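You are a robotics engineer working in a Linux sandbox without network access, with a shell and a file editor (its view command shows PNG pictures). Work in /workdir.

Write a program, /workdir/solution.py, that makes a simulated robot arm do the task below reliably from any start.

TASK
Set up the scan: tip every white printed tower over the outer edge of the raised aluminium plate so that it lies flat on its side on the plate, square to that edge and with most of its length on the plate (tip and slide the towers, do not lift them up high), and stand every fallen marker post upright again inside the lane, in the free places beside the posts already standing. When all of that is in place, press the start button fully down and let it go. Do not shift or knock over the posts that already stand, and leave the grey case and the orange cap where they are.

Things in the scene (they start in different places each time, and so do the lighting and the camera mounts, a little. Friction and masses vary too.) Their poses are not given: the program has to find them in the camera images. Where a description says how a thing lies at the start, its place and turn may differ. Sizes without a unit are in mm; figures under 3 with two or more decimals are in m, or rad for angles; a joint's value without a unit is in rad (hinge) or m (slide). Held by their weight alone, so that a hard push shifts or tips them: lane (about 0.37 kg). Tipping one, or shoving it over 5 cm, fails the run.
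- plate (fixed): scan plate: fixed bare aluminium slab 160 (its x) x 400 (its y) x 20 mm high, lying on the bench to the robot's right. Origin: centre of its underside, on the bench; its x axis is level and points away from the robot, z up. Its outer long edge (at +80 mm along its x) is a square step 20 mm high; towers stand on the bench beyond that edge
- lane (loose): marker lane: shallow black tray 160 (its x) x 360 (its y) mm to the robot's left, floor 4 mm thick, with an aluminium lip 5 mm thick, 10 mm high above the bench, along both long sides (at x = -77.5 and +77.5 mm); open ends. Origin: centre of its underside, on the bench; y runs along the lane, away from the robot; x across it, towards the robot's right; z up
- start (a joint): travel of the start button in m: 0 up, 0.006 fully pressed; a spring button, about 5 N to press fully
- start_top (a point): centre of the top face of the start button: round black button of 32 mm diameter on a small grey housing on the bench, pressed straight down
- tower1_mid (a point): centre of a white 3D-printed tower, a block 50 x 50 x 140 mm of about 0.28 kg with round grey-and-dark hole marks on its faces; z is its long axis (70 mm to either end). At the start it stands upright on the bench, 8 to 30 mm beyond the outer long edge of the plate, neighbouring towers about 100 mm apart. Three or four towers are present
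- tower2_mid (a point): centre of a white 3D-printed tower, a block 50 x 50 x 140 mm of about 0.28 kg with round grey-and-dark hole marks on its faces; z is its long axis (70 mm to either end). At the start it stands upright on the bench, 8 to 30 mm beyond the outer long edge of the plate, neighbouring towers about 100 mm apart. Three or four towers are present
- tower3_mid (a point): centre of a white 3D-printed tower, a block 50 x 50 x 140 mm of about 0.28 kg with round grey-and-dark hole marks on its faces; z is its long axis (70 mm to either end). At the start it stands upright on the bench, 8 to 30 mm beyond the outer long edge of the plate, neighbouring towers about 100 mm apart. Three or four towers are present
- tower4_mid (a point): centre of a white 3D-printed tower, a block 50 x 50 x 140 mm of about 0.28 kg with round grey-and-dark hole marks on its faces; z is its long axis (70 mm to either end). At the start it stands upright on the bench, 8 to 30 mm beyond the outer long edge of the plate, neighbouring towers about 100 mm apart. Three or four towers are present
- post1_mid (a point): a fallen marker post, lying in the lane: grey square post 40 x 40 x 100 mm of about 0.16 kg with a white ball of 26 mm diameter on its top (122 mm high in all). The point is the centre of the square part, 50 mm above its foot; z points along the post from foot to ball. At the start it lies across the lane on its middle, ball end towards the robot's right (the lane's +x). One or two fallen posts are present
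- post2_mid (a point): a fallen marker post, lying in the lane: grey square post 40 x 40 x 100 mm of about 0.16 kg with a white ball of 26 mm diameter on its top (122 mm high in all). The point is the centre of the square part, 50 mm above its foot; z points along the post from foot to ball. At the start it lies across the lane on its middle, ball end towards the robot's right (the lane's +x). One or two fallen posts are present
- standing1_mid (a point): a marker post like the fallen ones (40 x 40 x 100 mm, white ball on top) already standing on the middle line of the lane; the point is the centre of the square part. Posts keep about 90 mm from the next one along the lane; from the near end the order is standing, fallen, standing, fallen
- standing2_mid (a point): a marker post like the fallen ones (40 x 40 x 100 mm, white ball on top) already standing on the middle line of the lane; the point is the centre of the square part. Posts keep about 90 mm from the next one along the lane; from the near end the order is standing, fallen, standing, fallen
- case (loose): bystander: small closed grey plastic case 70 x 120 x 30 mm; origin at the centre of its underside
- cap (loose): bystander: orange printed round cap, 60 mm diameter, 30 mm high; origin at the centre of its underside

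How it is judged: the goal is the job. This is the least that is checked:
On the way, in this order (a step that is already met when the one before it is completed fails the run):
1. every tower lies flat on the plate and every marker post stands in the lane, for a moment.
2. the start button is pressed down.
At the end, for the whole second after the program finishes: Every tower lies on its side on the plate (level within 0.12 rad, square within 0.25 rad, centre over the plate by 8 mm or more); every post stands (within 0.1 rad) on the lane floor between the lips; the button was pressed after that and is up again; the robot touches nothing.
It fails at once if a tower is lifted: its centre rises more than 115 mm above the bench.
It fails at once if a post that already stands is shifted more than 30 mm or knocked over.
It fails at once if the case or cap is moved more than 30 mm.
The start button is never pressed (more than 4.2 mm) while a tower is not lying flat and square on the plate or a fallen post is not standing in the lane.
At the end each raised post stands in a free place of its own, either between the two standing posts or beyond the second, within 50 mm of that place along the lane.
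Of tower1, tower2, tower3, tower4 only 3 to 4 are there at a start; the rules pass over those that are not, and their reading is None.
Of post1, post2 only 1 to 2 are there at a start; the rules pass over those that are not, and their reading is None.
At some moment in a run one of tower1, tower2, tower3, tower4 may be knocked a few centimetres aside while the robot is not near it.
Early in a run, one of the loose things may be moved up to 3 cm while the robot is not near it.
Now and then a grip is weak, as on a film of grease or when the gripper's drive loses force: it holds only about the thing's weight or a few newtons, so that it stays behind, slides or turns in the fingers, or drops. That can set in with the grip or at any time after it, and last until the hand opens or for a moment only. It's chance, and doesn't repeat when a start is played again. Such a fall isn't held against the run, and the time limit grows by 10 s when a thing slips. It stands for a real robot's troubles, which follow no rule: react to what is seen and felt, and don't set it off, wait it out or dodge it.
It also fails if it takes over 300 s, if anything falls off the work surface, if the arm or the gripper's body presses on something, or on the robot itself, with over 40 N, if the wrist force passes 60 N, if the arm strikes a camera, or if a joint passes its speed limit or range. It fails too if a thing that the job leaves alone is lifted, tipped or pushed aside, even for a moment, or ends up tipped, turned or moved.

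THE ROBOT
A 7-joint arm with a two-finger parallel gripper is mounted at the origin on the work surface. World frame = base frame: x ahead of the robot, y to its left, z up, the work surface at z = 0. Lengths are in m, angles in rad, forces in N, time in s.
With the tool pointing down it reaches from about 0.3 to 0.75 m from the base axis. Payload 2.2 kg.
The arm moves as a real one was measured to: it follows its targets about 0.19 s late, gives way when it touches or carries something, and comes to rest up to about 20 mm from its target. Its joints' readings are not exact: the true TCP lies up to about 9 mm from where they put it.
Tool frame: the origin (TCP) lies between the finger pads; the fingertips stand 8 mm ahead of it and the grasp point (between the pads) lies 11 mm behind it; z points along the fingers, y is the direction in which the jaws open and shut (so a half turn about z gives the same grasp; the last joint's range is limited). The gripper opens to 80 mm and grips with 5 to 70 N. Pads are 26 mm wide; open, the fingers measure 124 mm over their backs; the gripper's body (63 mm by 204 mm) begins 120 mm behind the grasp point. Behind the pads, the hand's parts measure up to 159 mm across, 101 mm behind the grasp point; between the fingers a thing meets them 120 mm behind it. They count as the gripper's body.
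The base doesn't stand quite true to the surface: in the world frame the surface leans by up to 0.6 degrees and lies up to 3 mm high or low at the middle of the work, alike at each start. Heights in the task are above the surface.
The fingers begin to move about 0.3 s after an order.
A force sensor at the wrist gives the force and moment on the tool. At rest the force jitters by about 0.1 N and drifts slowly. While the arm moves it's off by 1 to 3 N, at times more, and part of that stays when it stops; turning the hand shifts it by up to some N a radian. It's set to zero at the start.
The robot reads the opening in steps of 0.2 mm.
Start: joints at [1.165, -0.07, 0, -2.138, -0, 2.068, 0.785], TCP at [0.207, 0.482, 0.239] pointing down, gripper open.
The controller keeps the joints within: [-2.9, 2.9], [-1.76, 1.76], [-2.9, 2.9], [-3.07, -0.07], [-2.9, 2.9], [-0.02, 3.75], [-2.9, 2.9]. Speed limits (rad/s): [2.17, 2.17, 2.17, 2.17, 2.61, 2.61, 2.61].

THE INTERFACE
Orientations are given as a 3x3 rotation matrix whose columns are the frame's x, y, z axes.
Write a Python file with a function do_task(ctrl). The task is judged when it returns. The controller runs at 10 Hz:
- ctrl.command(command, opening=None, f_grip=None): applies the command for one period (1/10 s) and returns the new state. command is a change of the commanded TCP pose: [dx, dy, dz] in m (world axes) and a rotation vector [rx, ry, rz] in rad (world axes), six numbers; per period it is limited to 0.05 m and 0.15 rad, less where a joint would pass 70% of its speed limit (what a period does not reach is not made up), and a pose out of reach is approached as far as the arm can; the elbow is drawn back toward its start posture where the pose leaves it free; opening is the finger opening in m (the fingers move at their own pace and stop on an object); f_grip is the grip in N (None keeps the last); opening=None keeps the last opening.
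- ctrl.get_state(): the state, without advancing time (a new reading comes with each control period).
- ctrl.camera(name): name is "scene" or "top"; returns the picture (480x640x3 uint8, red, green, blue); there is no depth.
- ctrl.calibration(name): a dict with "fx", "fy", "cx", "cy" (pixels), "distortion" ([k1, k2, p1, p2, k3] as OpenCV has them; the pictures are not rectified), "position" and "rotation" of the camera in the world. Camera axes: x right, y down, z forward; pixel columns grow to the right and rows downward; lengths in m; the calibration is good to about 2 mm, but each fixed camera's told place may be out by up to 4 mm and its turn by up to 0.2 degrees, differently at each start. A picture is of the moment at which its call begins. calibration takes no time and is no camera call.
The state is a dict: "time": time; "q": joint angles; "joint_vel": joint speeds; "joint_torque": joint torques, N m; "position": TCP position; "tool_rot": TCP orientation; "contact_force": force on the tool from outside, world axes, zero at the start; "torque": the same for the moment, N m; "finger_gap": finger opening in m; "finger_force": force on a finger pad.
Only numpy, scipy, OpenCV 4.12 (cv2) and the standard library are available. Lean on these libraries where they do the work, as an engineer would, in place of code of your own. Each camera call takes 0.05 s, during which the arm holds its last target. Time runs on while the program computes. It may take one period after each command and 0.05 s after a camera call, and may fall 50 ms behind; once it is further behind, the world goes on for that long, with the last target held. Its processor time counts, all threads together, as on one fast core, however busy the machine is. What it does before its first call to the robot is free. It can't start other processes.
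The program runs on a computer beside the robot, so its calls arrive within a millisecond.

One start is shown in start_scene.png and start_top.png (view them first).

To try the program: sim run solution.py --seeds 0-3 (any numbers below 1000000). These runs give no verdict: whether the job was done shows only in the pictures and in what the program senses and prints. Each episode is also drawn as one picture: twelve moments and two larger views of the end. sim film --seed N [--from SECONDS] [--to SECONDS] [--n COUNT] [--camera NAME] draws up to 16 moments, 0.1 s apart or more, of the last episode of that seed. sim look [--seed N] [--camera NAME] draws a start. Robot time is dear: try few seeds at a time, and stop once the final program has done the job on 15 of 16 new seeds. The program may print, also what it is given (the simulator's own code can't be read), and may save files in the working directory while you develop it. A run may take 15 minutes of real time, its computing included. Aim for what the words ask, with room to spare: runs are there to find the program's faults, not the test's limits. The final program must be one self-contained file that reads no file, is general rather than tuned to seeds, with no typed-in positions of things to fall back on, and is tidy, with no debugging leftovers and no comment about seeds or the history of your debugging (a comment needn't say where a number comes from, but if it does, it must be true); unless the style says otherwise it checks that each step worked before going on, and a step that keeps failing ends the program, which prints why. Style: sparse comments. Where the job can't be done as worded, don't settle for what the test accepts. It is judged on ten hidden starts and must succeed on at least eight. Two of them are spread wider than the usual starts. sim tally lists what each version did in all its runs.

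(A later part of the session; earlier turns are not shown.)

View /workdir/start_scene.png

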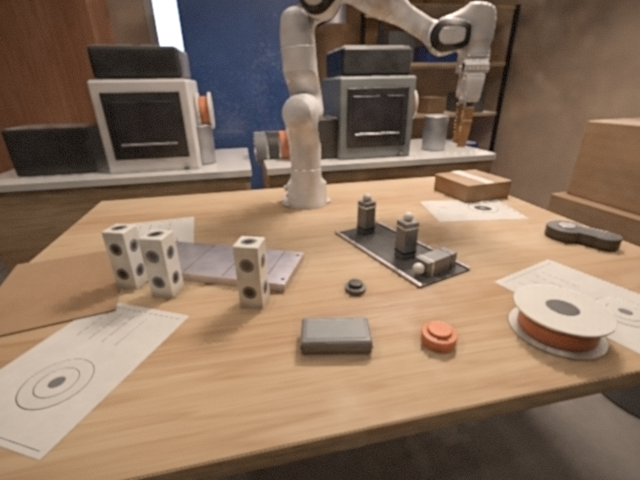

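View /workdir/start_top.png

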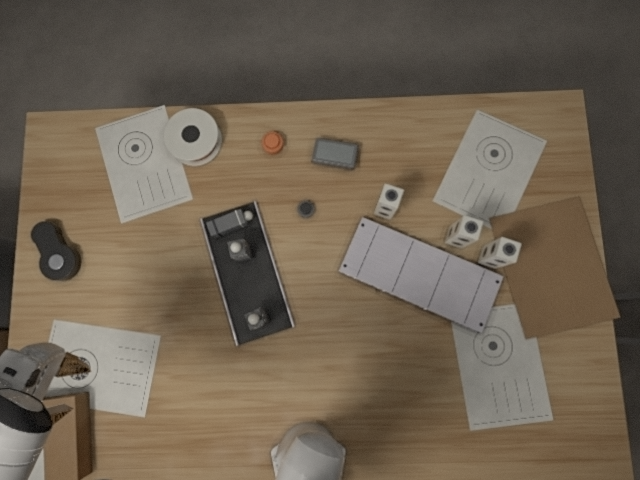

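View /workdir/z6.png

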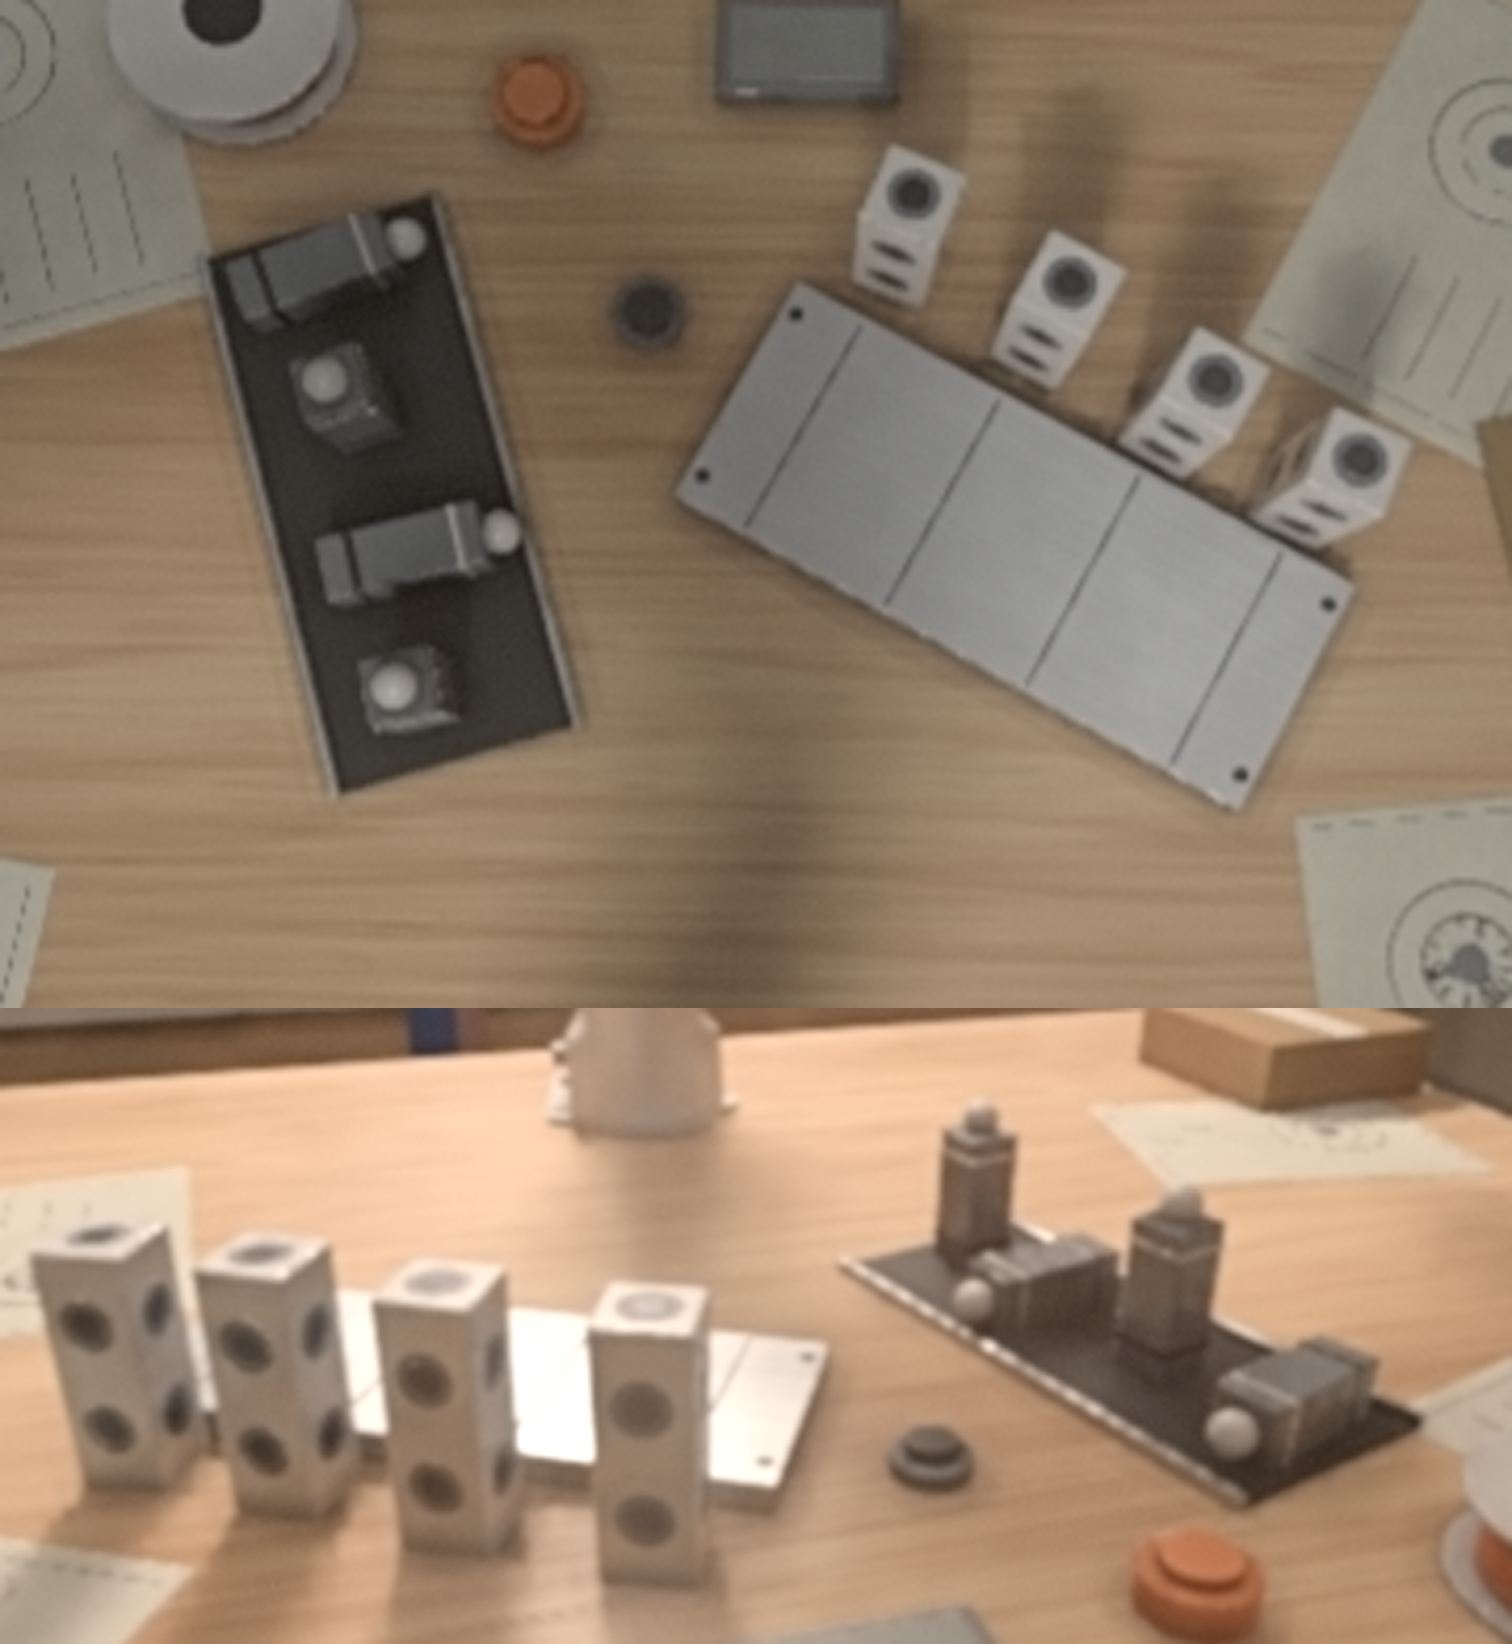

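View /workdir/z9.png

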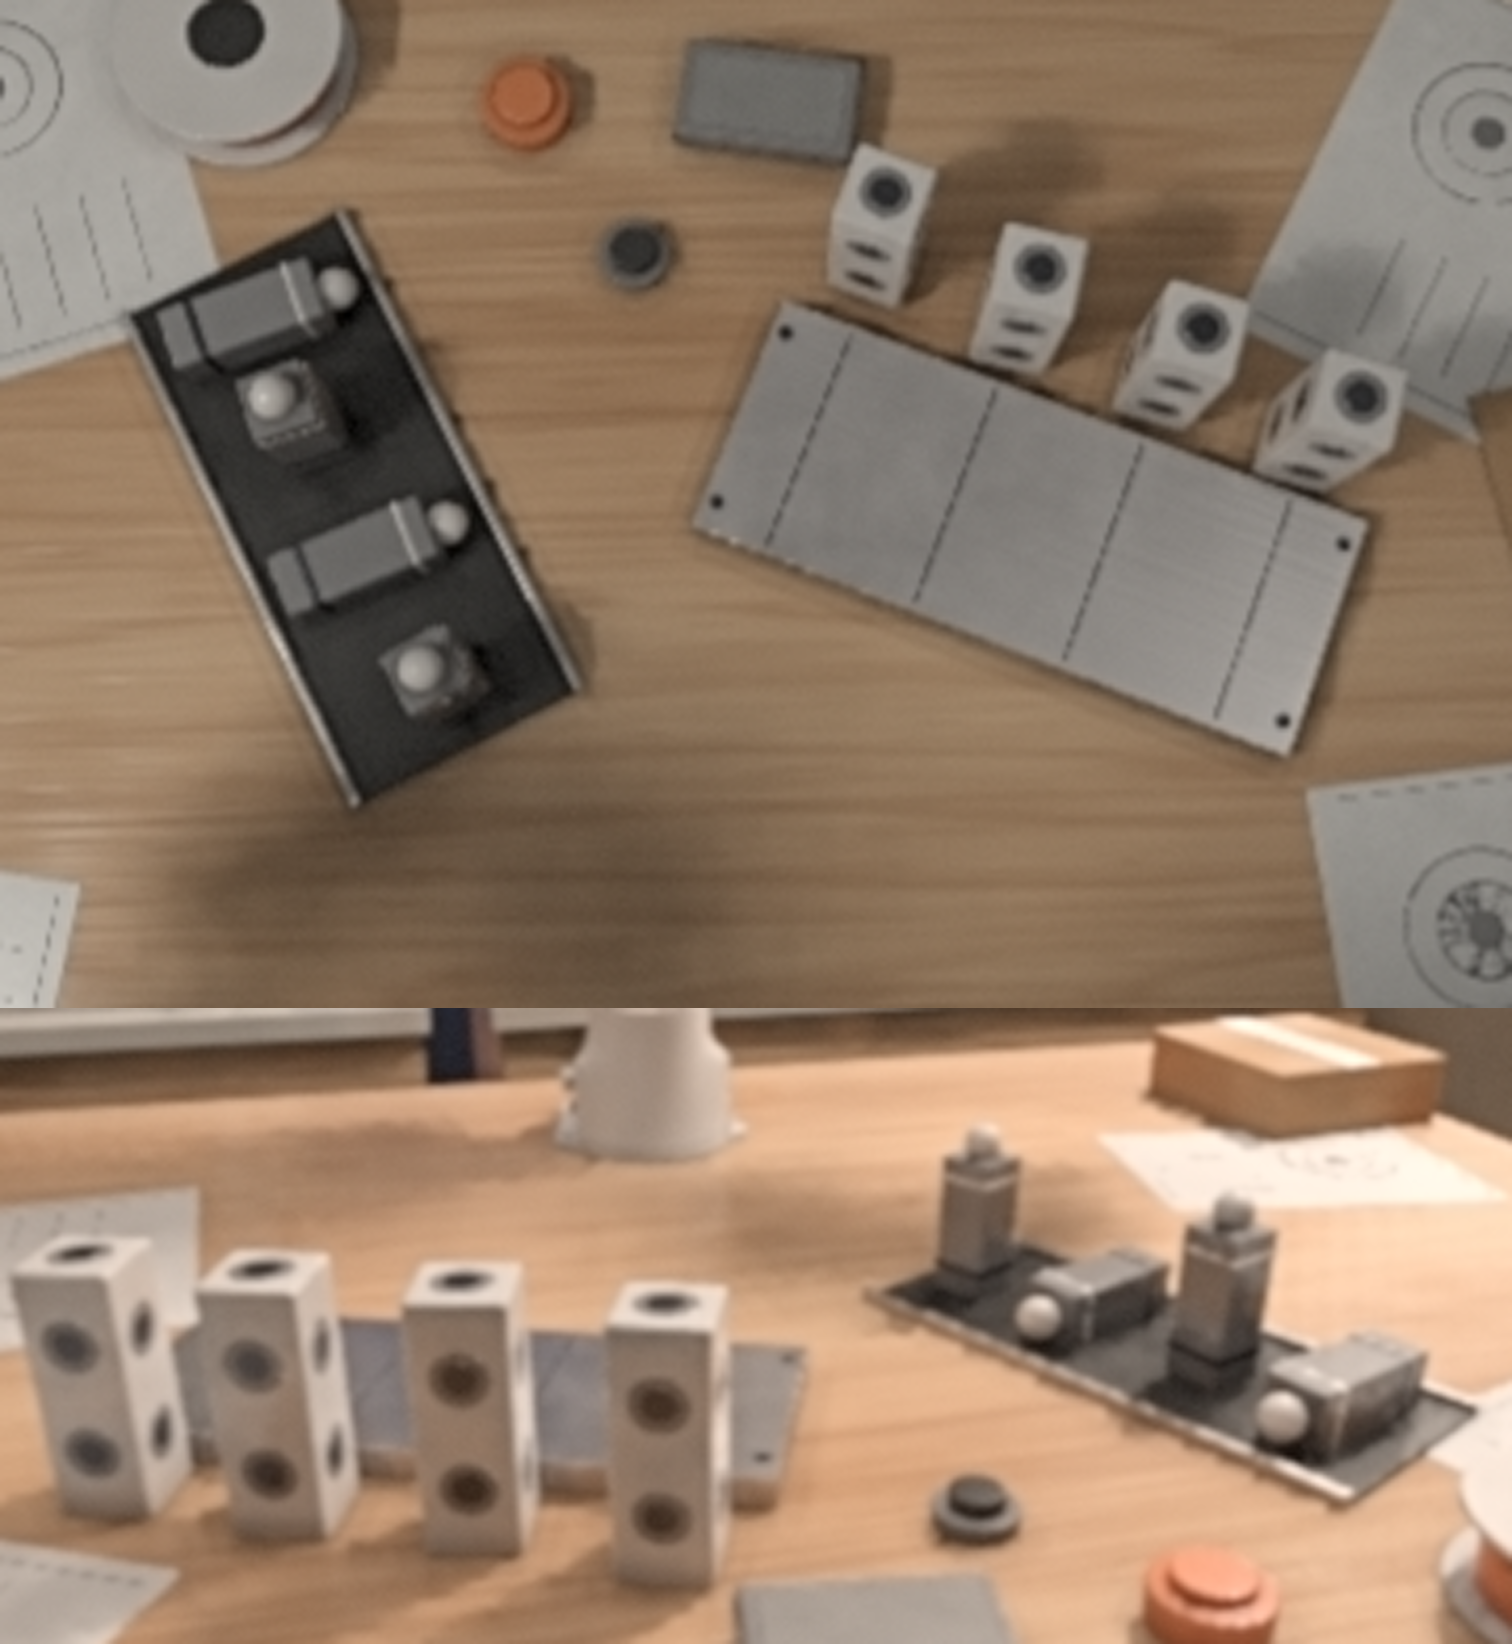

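```bash
cd /workdir; cat > kin.py <<'E'
import numpy as np
from scipy.spatial.transform import Rotation as Rot
DH=[(0,.333,0),(0,0,-np.pi/2),(0,.316,np.pi/2),(.0825,0,np.pi/2),(-.0825,.384,-np.pi/2),(0,0,np.pi/2),(.088,0,np.pi/2)]
def frames(q,L=0.21):
    T=np.eye(4);out=[]
    for (a,d,al),t in zip(DH,q):
        ca,sa,c,s=np.cos(al),np.sin(al),np.cos(t),np.sin(t)
        T=T@np.array([[c,-s,0,a],[s*ca,c*ca,-sa,-d*sa],[s*sa,c*sa,ca,d*ca],[0,0,0,1]]);out.append(T)
    F=np.eye(4);F[:3,:3]=Rot.from_euler('z',-np.pi/4).as_matrix();F[2,3]=.107+L
    out.append(T@F);return out
if __name__=='__main__':
    import pickle
    s=pickle.load(open('data/s0.pkl','rb'))['state']
    print(frames(s['q'],0)[-1],s['position'],s['tool_rot'])
E
python3 kin.py
cat > rect.py <<'E'
import pickle,cv2,numpy as np,sys
def proj(c,P):
    p=(P-c['position'])@c['rotation'];x=p[...,0]/p[...,2];y=p[...,1]/p[...,2];r=x*x+y*y;k=1+c['distortion'][0]*r
    return np.stack([c['fx']*x*k+c['cx'],c['fy']*y*k+c['cy']],-1).astype(np.float32)
d=pickle.load(open('data/s6.pkl','rb'))
im=np.mean(d['top'],0).astype(np.uint8)[:,:,::-1].copy()
out=[]
for h in (0.02,0.14):
    X,Y=np.meshgrid(0.85-np.arange(650)*.001,0.45-np.arange(1000)*.001,indexing='ij')
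    uv=proj(d['top_cal'],np.stack([X,Y,X*0+h],-1))
    out.append(cv2.remap(im,uv[...,0],uv[...,1],cv2.INTER_CUBIC))
cv2.imwrite('r.png',np.vstack(out))
E
python3 rect.py
```

View /workdir/r.png

```text
[[ 3.94361529e-01  9.18952843e-01 -2.15800616e-03  2.07515762e-01]
 [ 9.18939038e-01 -3.94367433e-01 -5.03707005e-03  4.83013741e-01]
 [-5.47987719e-03  3.35053880e-06 -9.99984985e-01  4.33440276e-01]
 [ 0.00000000e+00  0.00000000e+00  0.00000000e+00  1.00000000e+00]] [0.20708999 0.48201993 0.23614324] [[ 3.94727391e-01  9.18795750e-01 -2.15800616e-03]
 [ 9.18781942e-01 -3.94733290e-01 -5.03707005e-03]
 [-5.47987543e-03  5.53242499e-06 -9.99984985e-01]]
```

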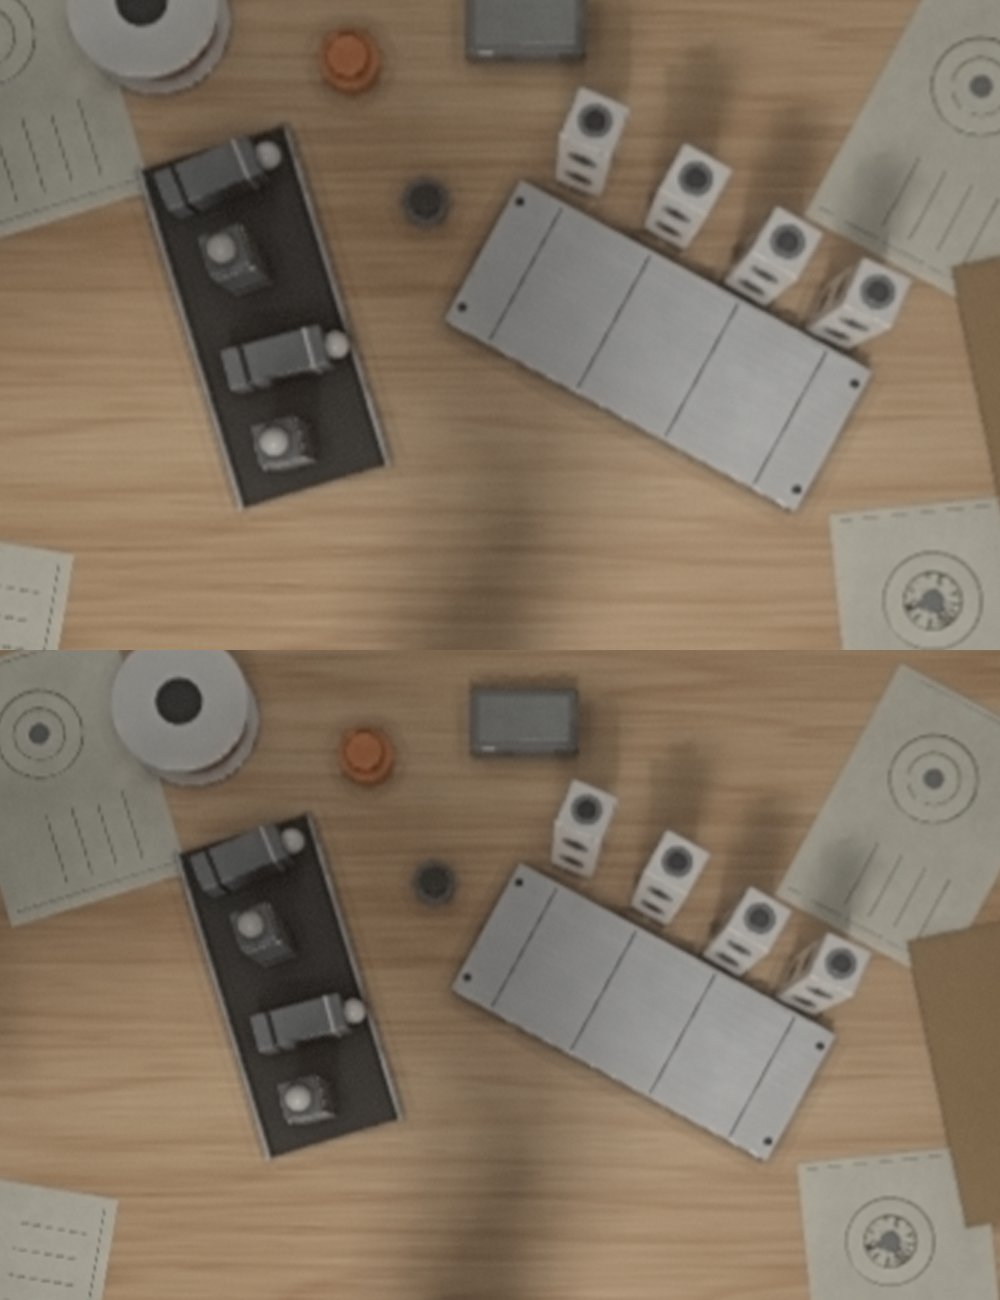

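```bash
cd /workdir; cat > exp1.py <<'E'
import numpy as np, cv2, pickle
from scipy.spatial.transform import Rotation as Rot
def tool(yaw,pitch=0):
    # jaws along heading yaw; pitch about jaw axis
    y=np.array([np.cos(yaw),np.sin(yaw),0]);z=np.array([0,0,-1.])
    return Rot.from_rotvec(y*pitch).as_matrix()@np.column_stack([np.cross(y,z),y,z])
def do_task(ctrl):
    s=ctrl.get_state();p=np.array([0.207,0.482,0.239]);R=s['tool_rot'].copy()
    log=[];shots=[]
    def go(p1,R1,T,op=None,hold=10):
        nonlocal p,R
        p0,R0=p,R;w=Rot.from_matrix(R1@R0.T).as_rotvec();n=int(T*10)
        for i in range(1,n+hold+1):
            u=min(1,i/n);u=u*u*(3-2*u)
            pn=p0+(np.array(p1)-p0)*u;Rn=Rot.from_rotvec(w*u).as_matrix()@R0
            s=ctrl.command(np.r_[pn-p,Rot.from_matrix(Rn@R.T).as_rotvec()],opening=op)
            p,R=pn,Rn;log.append((p,R,s))
    def shot():
        shots.append(dict(state=ctrl.get_state(),top=[ctrl.camera('top') for _ in range(2)],scene=[ctrl.camera('scene') for _ in range(2)]))
    shot()
    go([0.55,0.15,0.2],tool(0.2,0),2.5);shot()
    go([0.55,0.15,0.17],tool(0.2,0.75),2,0.06);shot()
    go([0.55,0.15,0.17],tool(0.2,-0.75),3,0.0);shot()
    go([0.6,-0.22,0.19],tool(-2.05,0),3.5,0.08);shot()
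    go([0.6,-0.22,0.18],tool(-2.05,0),1,0.0);shot()
    go([0.6,-0.21,0.18],tool(-2.05,0),1,0.0)
    go([0.6,-0.207,0.18],tool(-2.05,0),1,0.0)
    pickle.dump(dict(log=log,shots=shots,top_cal=ctrl.calibration('top'),scene_cal=ctrl.calibration('scene')),open('last.pkl','wb'))
E
for s in 0 1; do sim run exp1.py --seeds $s; mv last.pkl data/e$s.pkl; done
cat > an1.py <<'E'
import pickle,cv2,numpy as np
from scipy.spatial.transform import Rotation as Rot
np.set_printoptions(precision=1,suppress=True,linewidth=200)
def proj(c,P):
    p=(P-c['position'])@c['rotation'];x=p[...,0]/p[...,2];y=p[...,1]/p[...,2];r=x*x+y*y;k=1+c['distortion'][0]*r
    return np.stack([c['fx']*x*k+c['cx'],c['fy']*y*k+c['cy']],-1).astype(np.float32)
rows=[]
for sd in (0,1):
  d=pickle.load(open(f'data/e{sd}.pkl','rb'))
  if sd==0:
    for p,R,s in d['log'][::2]:
        print(round(s['time'],1),p*1000,(s['position']-p)*1000,Rot.from_matrix(s['tool_rot']@R.T).as_rotvec()*1000,s['contact_force'],round(s['finger_gap'],4),np.round(s['q']*10))
  for cam in('top','scene'):
    row=[]
    for sh in d['shots']:
        s=sh['state'];im=np.mean(sh[cam],0).astype(np.uint8)[:,:,::-1]
        c=proj(d[cam+'_cal'],s['position']-s['tool_rot'][:,2]*.04)
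        K=3;W=105
        M=np.array([[K,0,-K*c[0]+K*W/2],[0,K,-K*c[1]+K*W/2]])
        z=cv2.warpAffine(im,M,(K*W,K*W),flags=cv2.INTER_CUBIC)
        for sy in(-1,1):
          for sx in (-1,1):
            q=M@np.r_[proj(d[cam+'_cal'],s['position']+s['tool_rot']@[sx*.013,sy*s['finger_gap']/2,.008]),1]
            cv2.circle(z,tuple(int(round(v)) for v in q),1,(0,255,0),-1)
        row.append(z)
    rows.append(np.hstack(row))
cv2.imwrite('a.png',np.vstack(rows))
E
python3 an1.py
```

View /workdir/a.png

```text
seed 0: ran (23.5 s)
  peaks (forces smoothed over 0.04 s; joint_speed as a share of its limit): {'wrist_N': 0.83, 'joint_speed': 0.36}
seed 0 drawn, picture: /workdir/pics/film_15_0.png
1 run
seed 1: ran (23.55 s, 0.05 s of it while the program computed)
  peaks (forces smoothed over 0.04 s; joint_speed as a share of its limit): {'wrist_N': 0.83, 'joint_speed': 0.36}
seed 1 drawn, picture: /workdir/pics/film_16_1.png
1 run
0.3 [208.6 480.4 238.8] [-1.5  1.6 -2.7] [-0.  -0.  -2.8] [-0.1  0.  -0.1] 0.0805 [ 12.  -1.  -0. -21.  -0.  21.   8.]
0.5 [220.6 468.8 237.4] [-12.3  12.6  -1.4] [ -0.3   0.2 -26.5] [-0.6  0.3  0.2] 0.0805 [ 12.  -1.  -0. -21.   0.  21.   8.]
0.7 [242.7 447.5 234.9] [-23.3  25.8  -2. ] [ -6.3   4.5 -51.6] [-1.6  0.6  0.1] 0.0805 [ 12.  -1.  -0. -21.  -0.  21.   7.]
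0.9 [272.6 418.5 231.5] [-28.6  34.6  -3.7] [-14.1  12.1 -69.1] [-1.3 -0.1 -0.5] 0.0805 [ 11.  -1.  -1. -22.  -0.  21.   6.]
1.1 [308.4 383.9 227.5] [-31.9  39.7  -2.8] [-12.9  17.3 -82.7] [-0.7  0.4 -0.4] 0.0805 [ 11.  -1.  -1. -22.  -0.  21.   5.]
1.3 [347.8 345.7 223. ] [-34.3  41.8  -1.5] [-10.4  18.3 -91. ] [-2.4  0.2 -0.3] 0.0805 [ 10.  -1.  -2. -22.  -0.  21.   4.]
1.5 [388.8 306.  218.3] [-35.7  41.8  -0.9] [ -6.9  19.1 -95.2] [-0.4  1.6 -0.3] 0.0805 [ 10.  -1.  -2. -22.  -0.  21.   2.]
1.7 [429.3 266.9 213.7] [-37.7  39.2   1.5] [  1.2  19.  -95.1] [-1.2  0.5  0.1] 0.0805 [  9.  -1.  -3. -23.  -0.  21.   0.]
1.9 [467.1 230.2 209.4] [-40.6  33.4   2.1] [  8.9  14.9 -89.6] [-1.1 -0.3  0.1] 0.0805 [  9.  -1.  -3. -23.  -0.  21.  -2.]
2.1 [500.2 198.2 205.7] [-39.4  25.9   1. ] [  3.2   8.3 -78.1] [-2.2 -0.   1. ] 0.0805 [  8.  -1.  -4. -22.  -0.  21.  -4.]
2.3 [526.5 172.8 202.7] [-34.   19.5   0.4] [ -1.6   5.3 -64.9] [-2.   0.8  0.9] 0.0805 [  7.  -0.  -4. -22.  -0.  21.  -5.]
2.5 [543.8 156.  200.7] [-25.1  12.5  -1.2] [ -2.3   3.4 -49.7] [-2.5 -0.4 -0.3] 0.0805 [  7.   0.  -4. -21.   0.  21.  -6.]
2.7 [550. 150. 200.] [-12.8   2.   -3.4] [ -4.5   0.8 -32.1] [-2.1  0.1 -0.7] 0.0805 [  6.   1.  -4. -21.   0.  21.  -7.]
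2.9 [550. 150. 200.] [-4.8 -3.8 -5.1] [ -7.1  -0.7 -21.1] [-2.  -0.6  0. ] 0.0805 [  6.   1.  -4. -21.   0.  21.  -7.]
3.1 [550. 150. 200.] [-4.2 -1.5 -5.2] [ -5.6  -0.9 -17. ] [-2.1  0.3  0.1] 0.0805 [  6.   1.  -3. -21.   0.  21.  -7.]
3.3 [550. 150. 200.] [-4.2 -0.4 -5.2] [ -3.6  -0.5 -15.7] [-2.3 -0.3 -0. ] 0.0805 [  6.   1.  -3. -21.   0.  21.  -7.]
3.5 [550. 150. 200.] [-4.1 -0.4 -5.3] [ -1.8   0.2 -16. ] [-2.4 -0.1  0. ] 0.0805 [  6.   1.  -3. -21.   0.  21.  -7.]
3.7 [550. 150. 200.] [-4.1 -0.  -5.5] [ -0.1   0.8 -15.9] [-2.5 -0.2  0.1] 0.0805 [  5.   1.  -3. -21.   0.  21.  -7.]
4.1 [550.  150.  199.2] [-4.   0.1 -4.8] [-18.9  -2.5 -16.2] [-2.5 -0.2  0.1] 0.0805 [  5.   1.  -3. -21.   0.  21.  -7.]
4.3 [550.  150.  196.9] [-4.   0.2 -2.6] [-55.6  -8.2 -17.1] [-2.3  0.   0.4] 0.0744 [  5.   1.  -2. -21.   1.  21.  -7.]
4.5 [550.  150.  193.5] [-3.3  0.3 -0.4] [-79.8 -10.2 -17.8] [-2.4  0.1  0.3] 0.0605 [  5.   1.  -2. -21.   1.  21.  -8.]
4.7 [550.  150.  189.4] [-1.2 -0.2  0.8] [-96.2 -14.4 -19. ] [-2.7 -0.6  1.1] 0.0601 [  4.   1.  -2. -21.   2.  21.  -9.]
4.9 [550. 150. 185.] [ 1.9 -0.9  0.4] [-107.2  -22.7  -21.9] [-1.9 -0.5  1.7] 0.0601 [  4.   1.  -2. -21.   4.  21. -10.]
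5.1 [550.  150.  180.6] [ 0.5 -2.1 -1.3] [-112.1  -20.8  -22.9] [-3.  -0.1  1. ] 0.0601 [  3.   1.  -2. -21.   5.  21. -11.]
5.3 [550.  150.  176.5] [-2.7 -3.3 -3.1] [-109.1  -16.2  -23.1] [-1.8 -0.9  1.7] 0.0601 [  2.   2.  -2. -21.   6.  21. -12.]
5.5 [550.  150.  173.1] [-4.1 -3.8 -4.2] [-97.8 -10.9 -22.4] [-2.7 -1.2  2.5] 0.0601 [  2.   2.  -2. -20.   7.  20. -13.]
5.7 [550.  150.  170.8] [-4.1 -4.  -5.9] [-77.7  -4.6 -21. ] [-2.2 -1.2  3. ] 0.0601 [  1.   2.  -2. -20.   7.  20. -14.]
5.9 [550. 150. 170.] [-3.5 -4.2 -8.4] [-48.3   2.9 -19.5] [-2.1 -1.7  3.1] 0.0601 [  1.   3.  -1. -20.   8.  19. -14.]
6.1 [550. 150. 170.] [ -2.6  -4.2 -10. ] [-30.5   7.2 -18.1] [-2.1 -0.8  2.8] 0.0601 [  0.   3.  -1. -20.   8.  19. -14.]
6.3 [550. 150. 170.] [-2.  -2.2 -8.8] [-24.6   6.  -16.2] [-2.5 -1.3  2.9] 0.0601 [  0.   3.  -1. -20.   8.  19. -14.]
6.5 [550. 150. 170.] [-1.9 -0.9 -7.9] [-19.3   5.6 -15.5] [-2.4 -1.   2.8] 0.0601 [  0.   3.  -1. -20.   8.  19. -14.]
6.7 [550. 150. 170.] [-1.8 -0.4 -7.2] [-14.5   5.6 -16. ] [-1.9 -1.   3. ] 0.0601 [ -0.   3.  -0. -20.   8.  19. -14.]
6.9 [550. 150. 170.] [-1.8  0.2 -6.5] [-10.    5.6 -16.2] [-2.5 -1.   3.2] 0.0601 [ -0.   3.  -0. -20.   8.  19. -14.]
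7.3 [550. 150. 170.] [-1.7  1.1 -5.7] [ 13.5   9.2 -16.2] [-2.3 -1.2  2.8] 0.0601 [ -0.   3.  -0. -20.   8.  19. -14.]
7.5 [550. 150. 170.] [-2.6  2.4 -6. ] [60.7 17.4 -5.5] [-2.4 -1.2  3.1] 0.0538 [ -0.   3.  -0. -20.   8.  19. -14.]
7.7 [550. 150. 170.] [ -0.9   1.1 -10. ] [98.7 21.6 10.6] [-2.5 -0.8  2.1] 0.0343 [ -0.   3.   0. -20.   7.  20. -14.]
7.9 [550. 150. 170.] [  3.   -0.6 -10. ] [124.1  30.1  15.3] [-2.4 -0.5  2.9] 0.0143 [ -0.   3.   0. -20.   7.  20. -14.]
8.1 [550. 150. 170.] [ 6.1  0.3 -8. ] [138.8  37.2  17.8] [-2.2 -0.7  2.6] 0.0005 [  0.   2.   0. -20.   6.  21. -13.]
8.3 [550. 150. 170.] [ 5.7  1.4 -7.7] [146.4  45.2  19.1] [-1.9 -0.9  1.9] 0.0005 [  1.   2.   1. -20.   4.  21. -11.]
8.5 [550. 150. 170.] [ 4.5  1.4 -7.6] [148.6  51.9  18.4] [-2.4 -0.3  1.3] 0.0005 [  1.   2.   1. -20.   3.  22. -10.]
8.7 [550. 150. 170.] [ 3.   1.3 -7.5] [146.7  56.4  16.2] [-2.3 -1.   1. ] 0.0005 [  2.   2.   1. -20.   1.  22.  -8.]
8.9 [550. 150. 170.] [ 3.   2.2 -7.2] [145.8  47.5  15.1] [-2.3 -0.9 -0.4] 0.0005 [  2.   2.   1. -20.  -1.  22.  -6.]
9.1 [550. 150. 170.] [ 1.1  3.7 -5.2] [148.5  32.9  18.6] [-2.8 -0.5 -0.4] 0.0005 [  3.   2.   1. -20.  -3.  22.  -5.]
9.3 [550. 150. 170.] [-5.3  3.2 -6.3] [142.6  33.8  20.7] [-2.7 -0.8 -1.5] 0.0005 [  4.   2.   1. -20.  -4.  21.  -4.]
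9.5 [550. 150. 170.] [-7.4  3.6 -7.2] [130.8  35.1  20.7] [-2.8 -0.6 -1.4] 0.0005 [  4.   2.   1. -20.  -5.  20.  -3.]
9.7 [550. 150. 170.] [-7.3  3.8 -8.3] [112.6  34.5  19.3] [-2.2 -0.8 -2. ] 0.0005 [  5.   3.   1. -20.  -6.  20.  -2.]
9.9 [550. 150. 170.] [-6.7  3.7 -9.5] [88.1 31.7 17.4] [-2.9 -0.8 -2.4] 0.0005 [  5.   3.   0. -19.  -6.  19.  -1.]
10.1 [550. 150. 170.] [ -5.8   3.9 -10.4] [57.9 26.7 15.9] [-2.1 -1.1 -2.4] 0.0005 [  6.   3.   0. -19.  -7.  19.  -1.]
10.3 [550. 150. 170.] [ -4.8   4.1 -10.9] [40.5 23.3 14.6] [-2.3 -1.5 -2.3] 0.0005 [  6.   3.  -0. -19.  -7.  19.  -1.]
10.5 [550. 150. 170.] [-3.3  2.9 -9.8] [36.3 19.4 13. ] [-2.2 -1.4 -2.1] 0.0005 [  6.   3.  -0. -19.  -7.  19.  -1.]
10.7 [550. 150. 170.] [-2.7  2.1 -8.8] [32.5 16.5 12.6] [-2.  -1.5 -2.2] 0.0005 [  6.   3.  -0. -19.  -7.  19.  -1.]
10.9 [550. 150. 170.] [-2.4  1.7 -8. ] [28.9 14.  13. ] [-2.2 -1.4 -2.4] 0.0005 [  6.   3.  -0. -19.  -7.  19.  -1.]
11.1 [550. 150. 170.] [-2.   1.2 -7.3] [25.4 11.9 13.2] [-2.3 -1.6 -2.7] 0.0005 [  6.   3.  -1. -19.  -7.  19.  -1.]
11.5 [550.5 146.5 170.2] [-2.   3.8 -6.9] [16.3 16.4 32.9] [-2.6 -1.2 -3.2] 0.0005 [  6.   3.  -1. -19.  -7.  19.  -1.]
11.7 [551.8 136.6 170.7] [-1.7  8.5 -6.4] [ 0.3 27.1 73.6] [-2.7 -1.5 -2.2] 0.0066 [  6.   3.  -1. -19.  -7.  19.  -1.]
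11.9 [553.9 121.1 171.6] [-2.  13.4 -6.7] [-11.3  37.2 106.4] [-1.7 -1.4 -2.6] 0.0261 [  6.   3.  -1. -19.  -7.  19.  -1.]
12.1 [556.6 100.8 172.7] [-2.7 18.8 -6.9] [-22.2  44.9 134.9] [-1.8 -0.7 -3. ] 0.046 [  6.   3.  -1. -19.  -6.  19.  -0.]
12.3 [559.9  76.6 174. ] [-3.2 23.  -7.5] [-31.6  52.7 157.4] [-1.7 -0.2 -2.8] 0.0662 [  6.   3.  -2. -19.  -6.  19.   0.]
12.5 [563.6  49.3 175.4] [-3.5 24.5 -7.9] [-40.2  61.8 172.2] [-1.2  0.8 -2.8] 0.0795 [  6.   3.  -2. -19.  -5.  19.   1.]
12.7 [567.6  19.8 177. ] [-4.5 25.2 -8.2] [-48.5  72.  181.6] [-0.5 -1.9 -2.1] 0.08 [  6.   3.  -2. -19.  -5.  19.   2.]
12.9 [571.8 -11.3 178.7] [-4.9 26.  -8.8] [-53.4  79.  188.6] [ 0.4 -0.5 -2.8] 0.08 [  5.   3.  -3. -18.  -4.  19.   3.]
13.1 [576.1 -42.9 180.4] [-4.6 26.1 -9.6] [-54.1  80.5 193.2] [ 1.8  0.2 -2.2] 0.08 [  4.   3.  -3. -18.  -4.  19.   3.]
13.3 [580.3 -74.4 182.1] [-4.8 25.4 -9.7] [-52.9  79.1 193.4] [ 3.2 -1.3 -2.3] 0.08 [  4.   3.  -3. -18.  -3.  19.   4.]
13.5 [ 584.4 -104.8  183.8] [-5.1 24.3 -9.7] [-50.9  75.9 189. ] [ 1.9 -1.2 -1.6] 0.08 [  3.   3.  -3. -18.  -2.  19.   5.]
13.7 [ 588.3 -133.3  185.3] [ -5.4  22.6 -10. ] [-48.3  71.4 180.1] [ 2.8 -2.6 -1.2] 0.08 [  2.   3.  -4. -18.  -2.  20.   6.]
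13.9 [ 591.8 -159.2  186.7] [ -5.6  20.2 -10.2] [-44.9  65.5 166.5] [ 2.3 -3.9 -0.4] 0.08 [  2.   3.  -4. -18.  -1.  20.   6.]
14.1 [ 594.8 -181.5  187.9] [ -5.8  17.3 -10. ] [-40.6  58.2 148.2] [ 2.9 -3.   0.9] 0.08 [  1.   3.  -4. -18.  -0.  20.   7.]
14.3 [ 597.2 -199.5  188.9] [-6.3 13.  -9.4] [-36.   49.8 124.6] [ 3.4 -3.6 -0.1] 0.08 [  1.   3.  -4. -18.   0.  20.   7.]
14.5 [ 599.  -212.3  189.6] [-6.9  7.4 -8.6] [-31.2  40.7  95.9] [ 3.6 -4.   0.5] 0.08 [  0.   3.  -4. -18.   1.  21.   8.]
14.7 [ 599.9 -219.1  190. ] [-6.8  2.1 -8.3] [-24.2  30.3  63.5] [ 3.3 -4.8 -0.5] 0.08 [ -0.   3.  -4. -18.   1.  21.   8.]
14.9 [ 600. -220.  190.] [-6.1 -2.8 -8.3] [-16.9  20.4  31.9] [ 2.8 -5.4 -0.2] 0.08 [ -1.   3.  -3. -18.   1.  21.   8.]
15.1 [ 600. -220.  190.] [-4.8 -2.  -8.9] [-10.9  16.5  22.3] [ 3.  -4.5  0.3] 0.08 [ -1.   3.  -3. -18.   1.  21.   8.]
15.3 [ 600. -220.  190.] [-3.4  0.1 -9.4] [-4.7 13.9 19.9] [ 3.1 -5.  -0.1] 0.08 [ -1.   3.  -3. -18.   1.  21.   8.]
15.5 [ 600. -220.  190.] [-2.6  1.1 -9.8] [ 1.  11.6 18. ] [ 3.2 -5.2  0.2] 0.08 [ -1.   3.  -3. -18.   1.  21.   8.]
15.7 [ 600. -220.  190.] [ -1.9   1.9 -10.1] [ 6.3  9.5 16.4] [ 3.3 -5.   0. ] 0.08 [ -1.   3.  -2. -18.   1.  21.   8.]
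16.1 [ 600.  -220.   189.7] [ -1.1   2.7 -10.2] [11.8  7.4 14.9] [ 3.3 -4.9  0.1] 0.08 [ -1.   3.  -2. -18.   1.  21.   8.]
16.3 [ 600.  -220.   187.8] [-0.9  2.9 -8.6] [11.6  7.4 15.1] [ 3.2 -5.   0. ] 0.08 [ -2.   3.  -2. -18.   1.  21.   8.]
16.5 [ 600. -220.  185.] [-0.6  2.9 -6.1] [11.6  6.7 15. ] [ 3.2 -4.9  0. ] 0.0642 [ -2.   3.  -2. -18.   1.  21.   8.]
16.7 [ 600.  -220.   182.2] [-0.2  2.7 -3.6] [11.7  5.7 15. ] [ 3.1 -4.8  0. ] 0.0443 [ -2.   3.  -2. -18.   1.  21.   8.]
16.9 [ 600.  -220.   180.3] [ 0.2  2.7 -2. ] [11.8  4.6 14.9] [ 3.4 -4.9  0.1] 0.0243 [ -2.   3.  -2. -18.   1.  21.   9.]
17.1 [ 600. -220.  180.] [ 0.5  2.6 -2.1] [11.8  4.  14.9] [ 3.4 -4.9  0.2] 0.0043 [ -2.   3.  -2. -18.   1.  21.   9.]
17.3 [ 600. -220.  180.] [ 0.5  2.6 -2.5] [12.   4.1 14.9] [ 3.1 -5.   0.1] 0.0005 [ -2.   3.  -2. -18.   1.  21.   9.]
17.5 [ 600. -220.  180.] [ 0.5  2.6 -2.7] [12.1  4.2 14.9] [ 3.1 -5.   0. ] 0.0005 [ -2.   3.  -1. -18.   1.  21.   9.]
17.7 [ 600. -220.  180.] [ 0.5  2.6 -2.9] [12.1  4.3 14.9] [ 3.1 -5.  -0. ] 0.0005 [ -2.   3.  -1. -18.   1.  21.   9.]
17.9 [ 600. -220.  180.] [ 0.6  2.6 -3.1] [12.2  4.3 14.9] [ 3.1 -4.9 -0. ] 0.0005 [ -2.   3.  -1. -18.   1.  21.   9.]
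18.3 [ 600.  -219.7  180. ] [ 0.6  2.3 -3.3] [12.6  4.4 14.8] [ 3.3 -5.1  0. ] 0.0005 [ -2.   3.  -1. -18.   1.  21.   9.]
18.5 [ 600.  -217.8  180. ] [ 0.7  0.8 -3.4] [12.5  4.5 14.8] [ 3.1 -5.2  0.1] 0.0005 [ -3.   3.  -1. -18.   1.  21.   9.]
18.7 [ 600. -215.  180.] [ 1.3 -0.3 -3.5] [12.5  4.8 14.7] [ 3.3 -5.1 -0. ] 0.0005 [ -3.   3.  -1. -18.   1.  21.   9.]
18.9 [ 600.  -212.2  180. ] [ 2.  -0.5 -4. ] [12.5  5.2 14.8] [ 3.4 -5.  -0. ] 0.0005 [ -3.   3.  -1. -18.   0.  21.   9.]
19.1 [ 600.  -210.3  180. ] [ 2.7  0.3 -4.7] [12.5  5.7 14.9] [ 3.3 -5.1  0.1] 0.0005 [ -3.   3.  -1. -18.   0.  21.   9.]
19.3 [ 600. -210.  180.] [ 3.   1.7 -5.2] [12.6  6.1 14.9] [ 3.  -4.9  0. ] 0.0005 [ -3.   3.  -1. -18.   0.  21.   9.]
19.5 [ 600. -210.  180.] [ 3.   1.8 -5.3] [12.6  6.1 14.8] [ 3.1 -5.   0. ] 0.0005 [ -3.   3.  -1. -18.   0.  21.   9.]
19.7 [ 600. -210.  180.] [ 3.   1.6 -5.4] [12.7  6.1 14.7] [ 3.3 -4.9 -0.1] 0.0005 [ -3.   3.  -1. -18.   0.  21.   9.]
19.9 [ 600. -210.  180.] [ 3.   1.6 -5.4] [12.8  6.1 14.7] [ 3.1 -4.9  0. ] 0.0005 [ -3.   3.  -1. -18.   0.  21.   9.]
20.1 [ 600. -210.  180.] [ 3.   1.7 -5.4] [12.9  6.1 14.7] [ 3.2 -4.9  0.1] 0.0005 [ -3.   3.  -1. -18.   0.  21.   9.]
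20.3 [ 600.  -209.9  180. ] [ 3.   1.6 -5.5] [12.9  6.1 14.7] [ 3.2 -4.9  0.1] 0.0005 [ -3.   3.  -1. -18.   0.  21.   9.]
20.5 [ 600.  -209.4  180. ] [ 3.   1.1 -5.5] [13.   6.1 14.6] [ 3.3 -5.   0. ] 0.0005 [ -3.   3.  -1. -18.   0.  21.   9.]
20.7 [ 600.  -208.5  180. ] [ 3.2  0.8 -5.5] [13.1  6.2 14.6] [ 3.4 -4.9 -0.1] 0.0005 [ -3.   3.  -1. -18.   0.  21.   9.]
20.9 [ 600.  -207.6  180. ] [ 3.4  0.8 -5.7] [13.1  6.3 14.7] [ 3.3 -5.  -0.1] 0.0005 [ -3.   3.  -1. -18.   0.  21.   9.]
21.1 [ 600.  -207.1  180. ] [ 3.6  1.1 -5.9] [13.2  6.4 14.7] [ 3.3 -4.9  0.2] 0.0005 [ -3.   3.  -1. -18.   0.  21.   9.]
21.3 [ 600. -207.  180.] [ 3.7  1.5 -6. ] [13.2  6.5 14.7] [ 3.2 -4.7  0.1] 0.0005 [ -3.   3.  -1. -18.   0.  21.   9.]
21.5 [ 600. -207.  180.] [ 3.7  1.5 -6. ] [13.2  6.5 14.7] [ 3.2 -4.9  0.1] 0.0005 [ -3.   3.  -1. -18.   0.  21.   9.]
21.7 [ 600. -207.  180.] [ 3.7  1.4 -6.1] [13.3  6.5 14.6] [ 3.2 -4.9  0. ] 0.0005 [ -3.   3.  -0. -18.   0.  21.   9.]
21.9 [ 600. -207.  180.] [ 3.7  1.5 -6.1] [13.3  6.5 14.6] [ 3.2 -4.8  0.1] 0.0005 [ -3.   3.  -0. -18.   0.  21.   9.]
22.1 [ 600. -207.  180.] [ 3.7  1.5 -6.1] [13.3  6.5 14.6] [ 3.2 -4.8  0.2] 0.0005 [ -3.   3.  -0. -18.   0.  21.   9.]
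```

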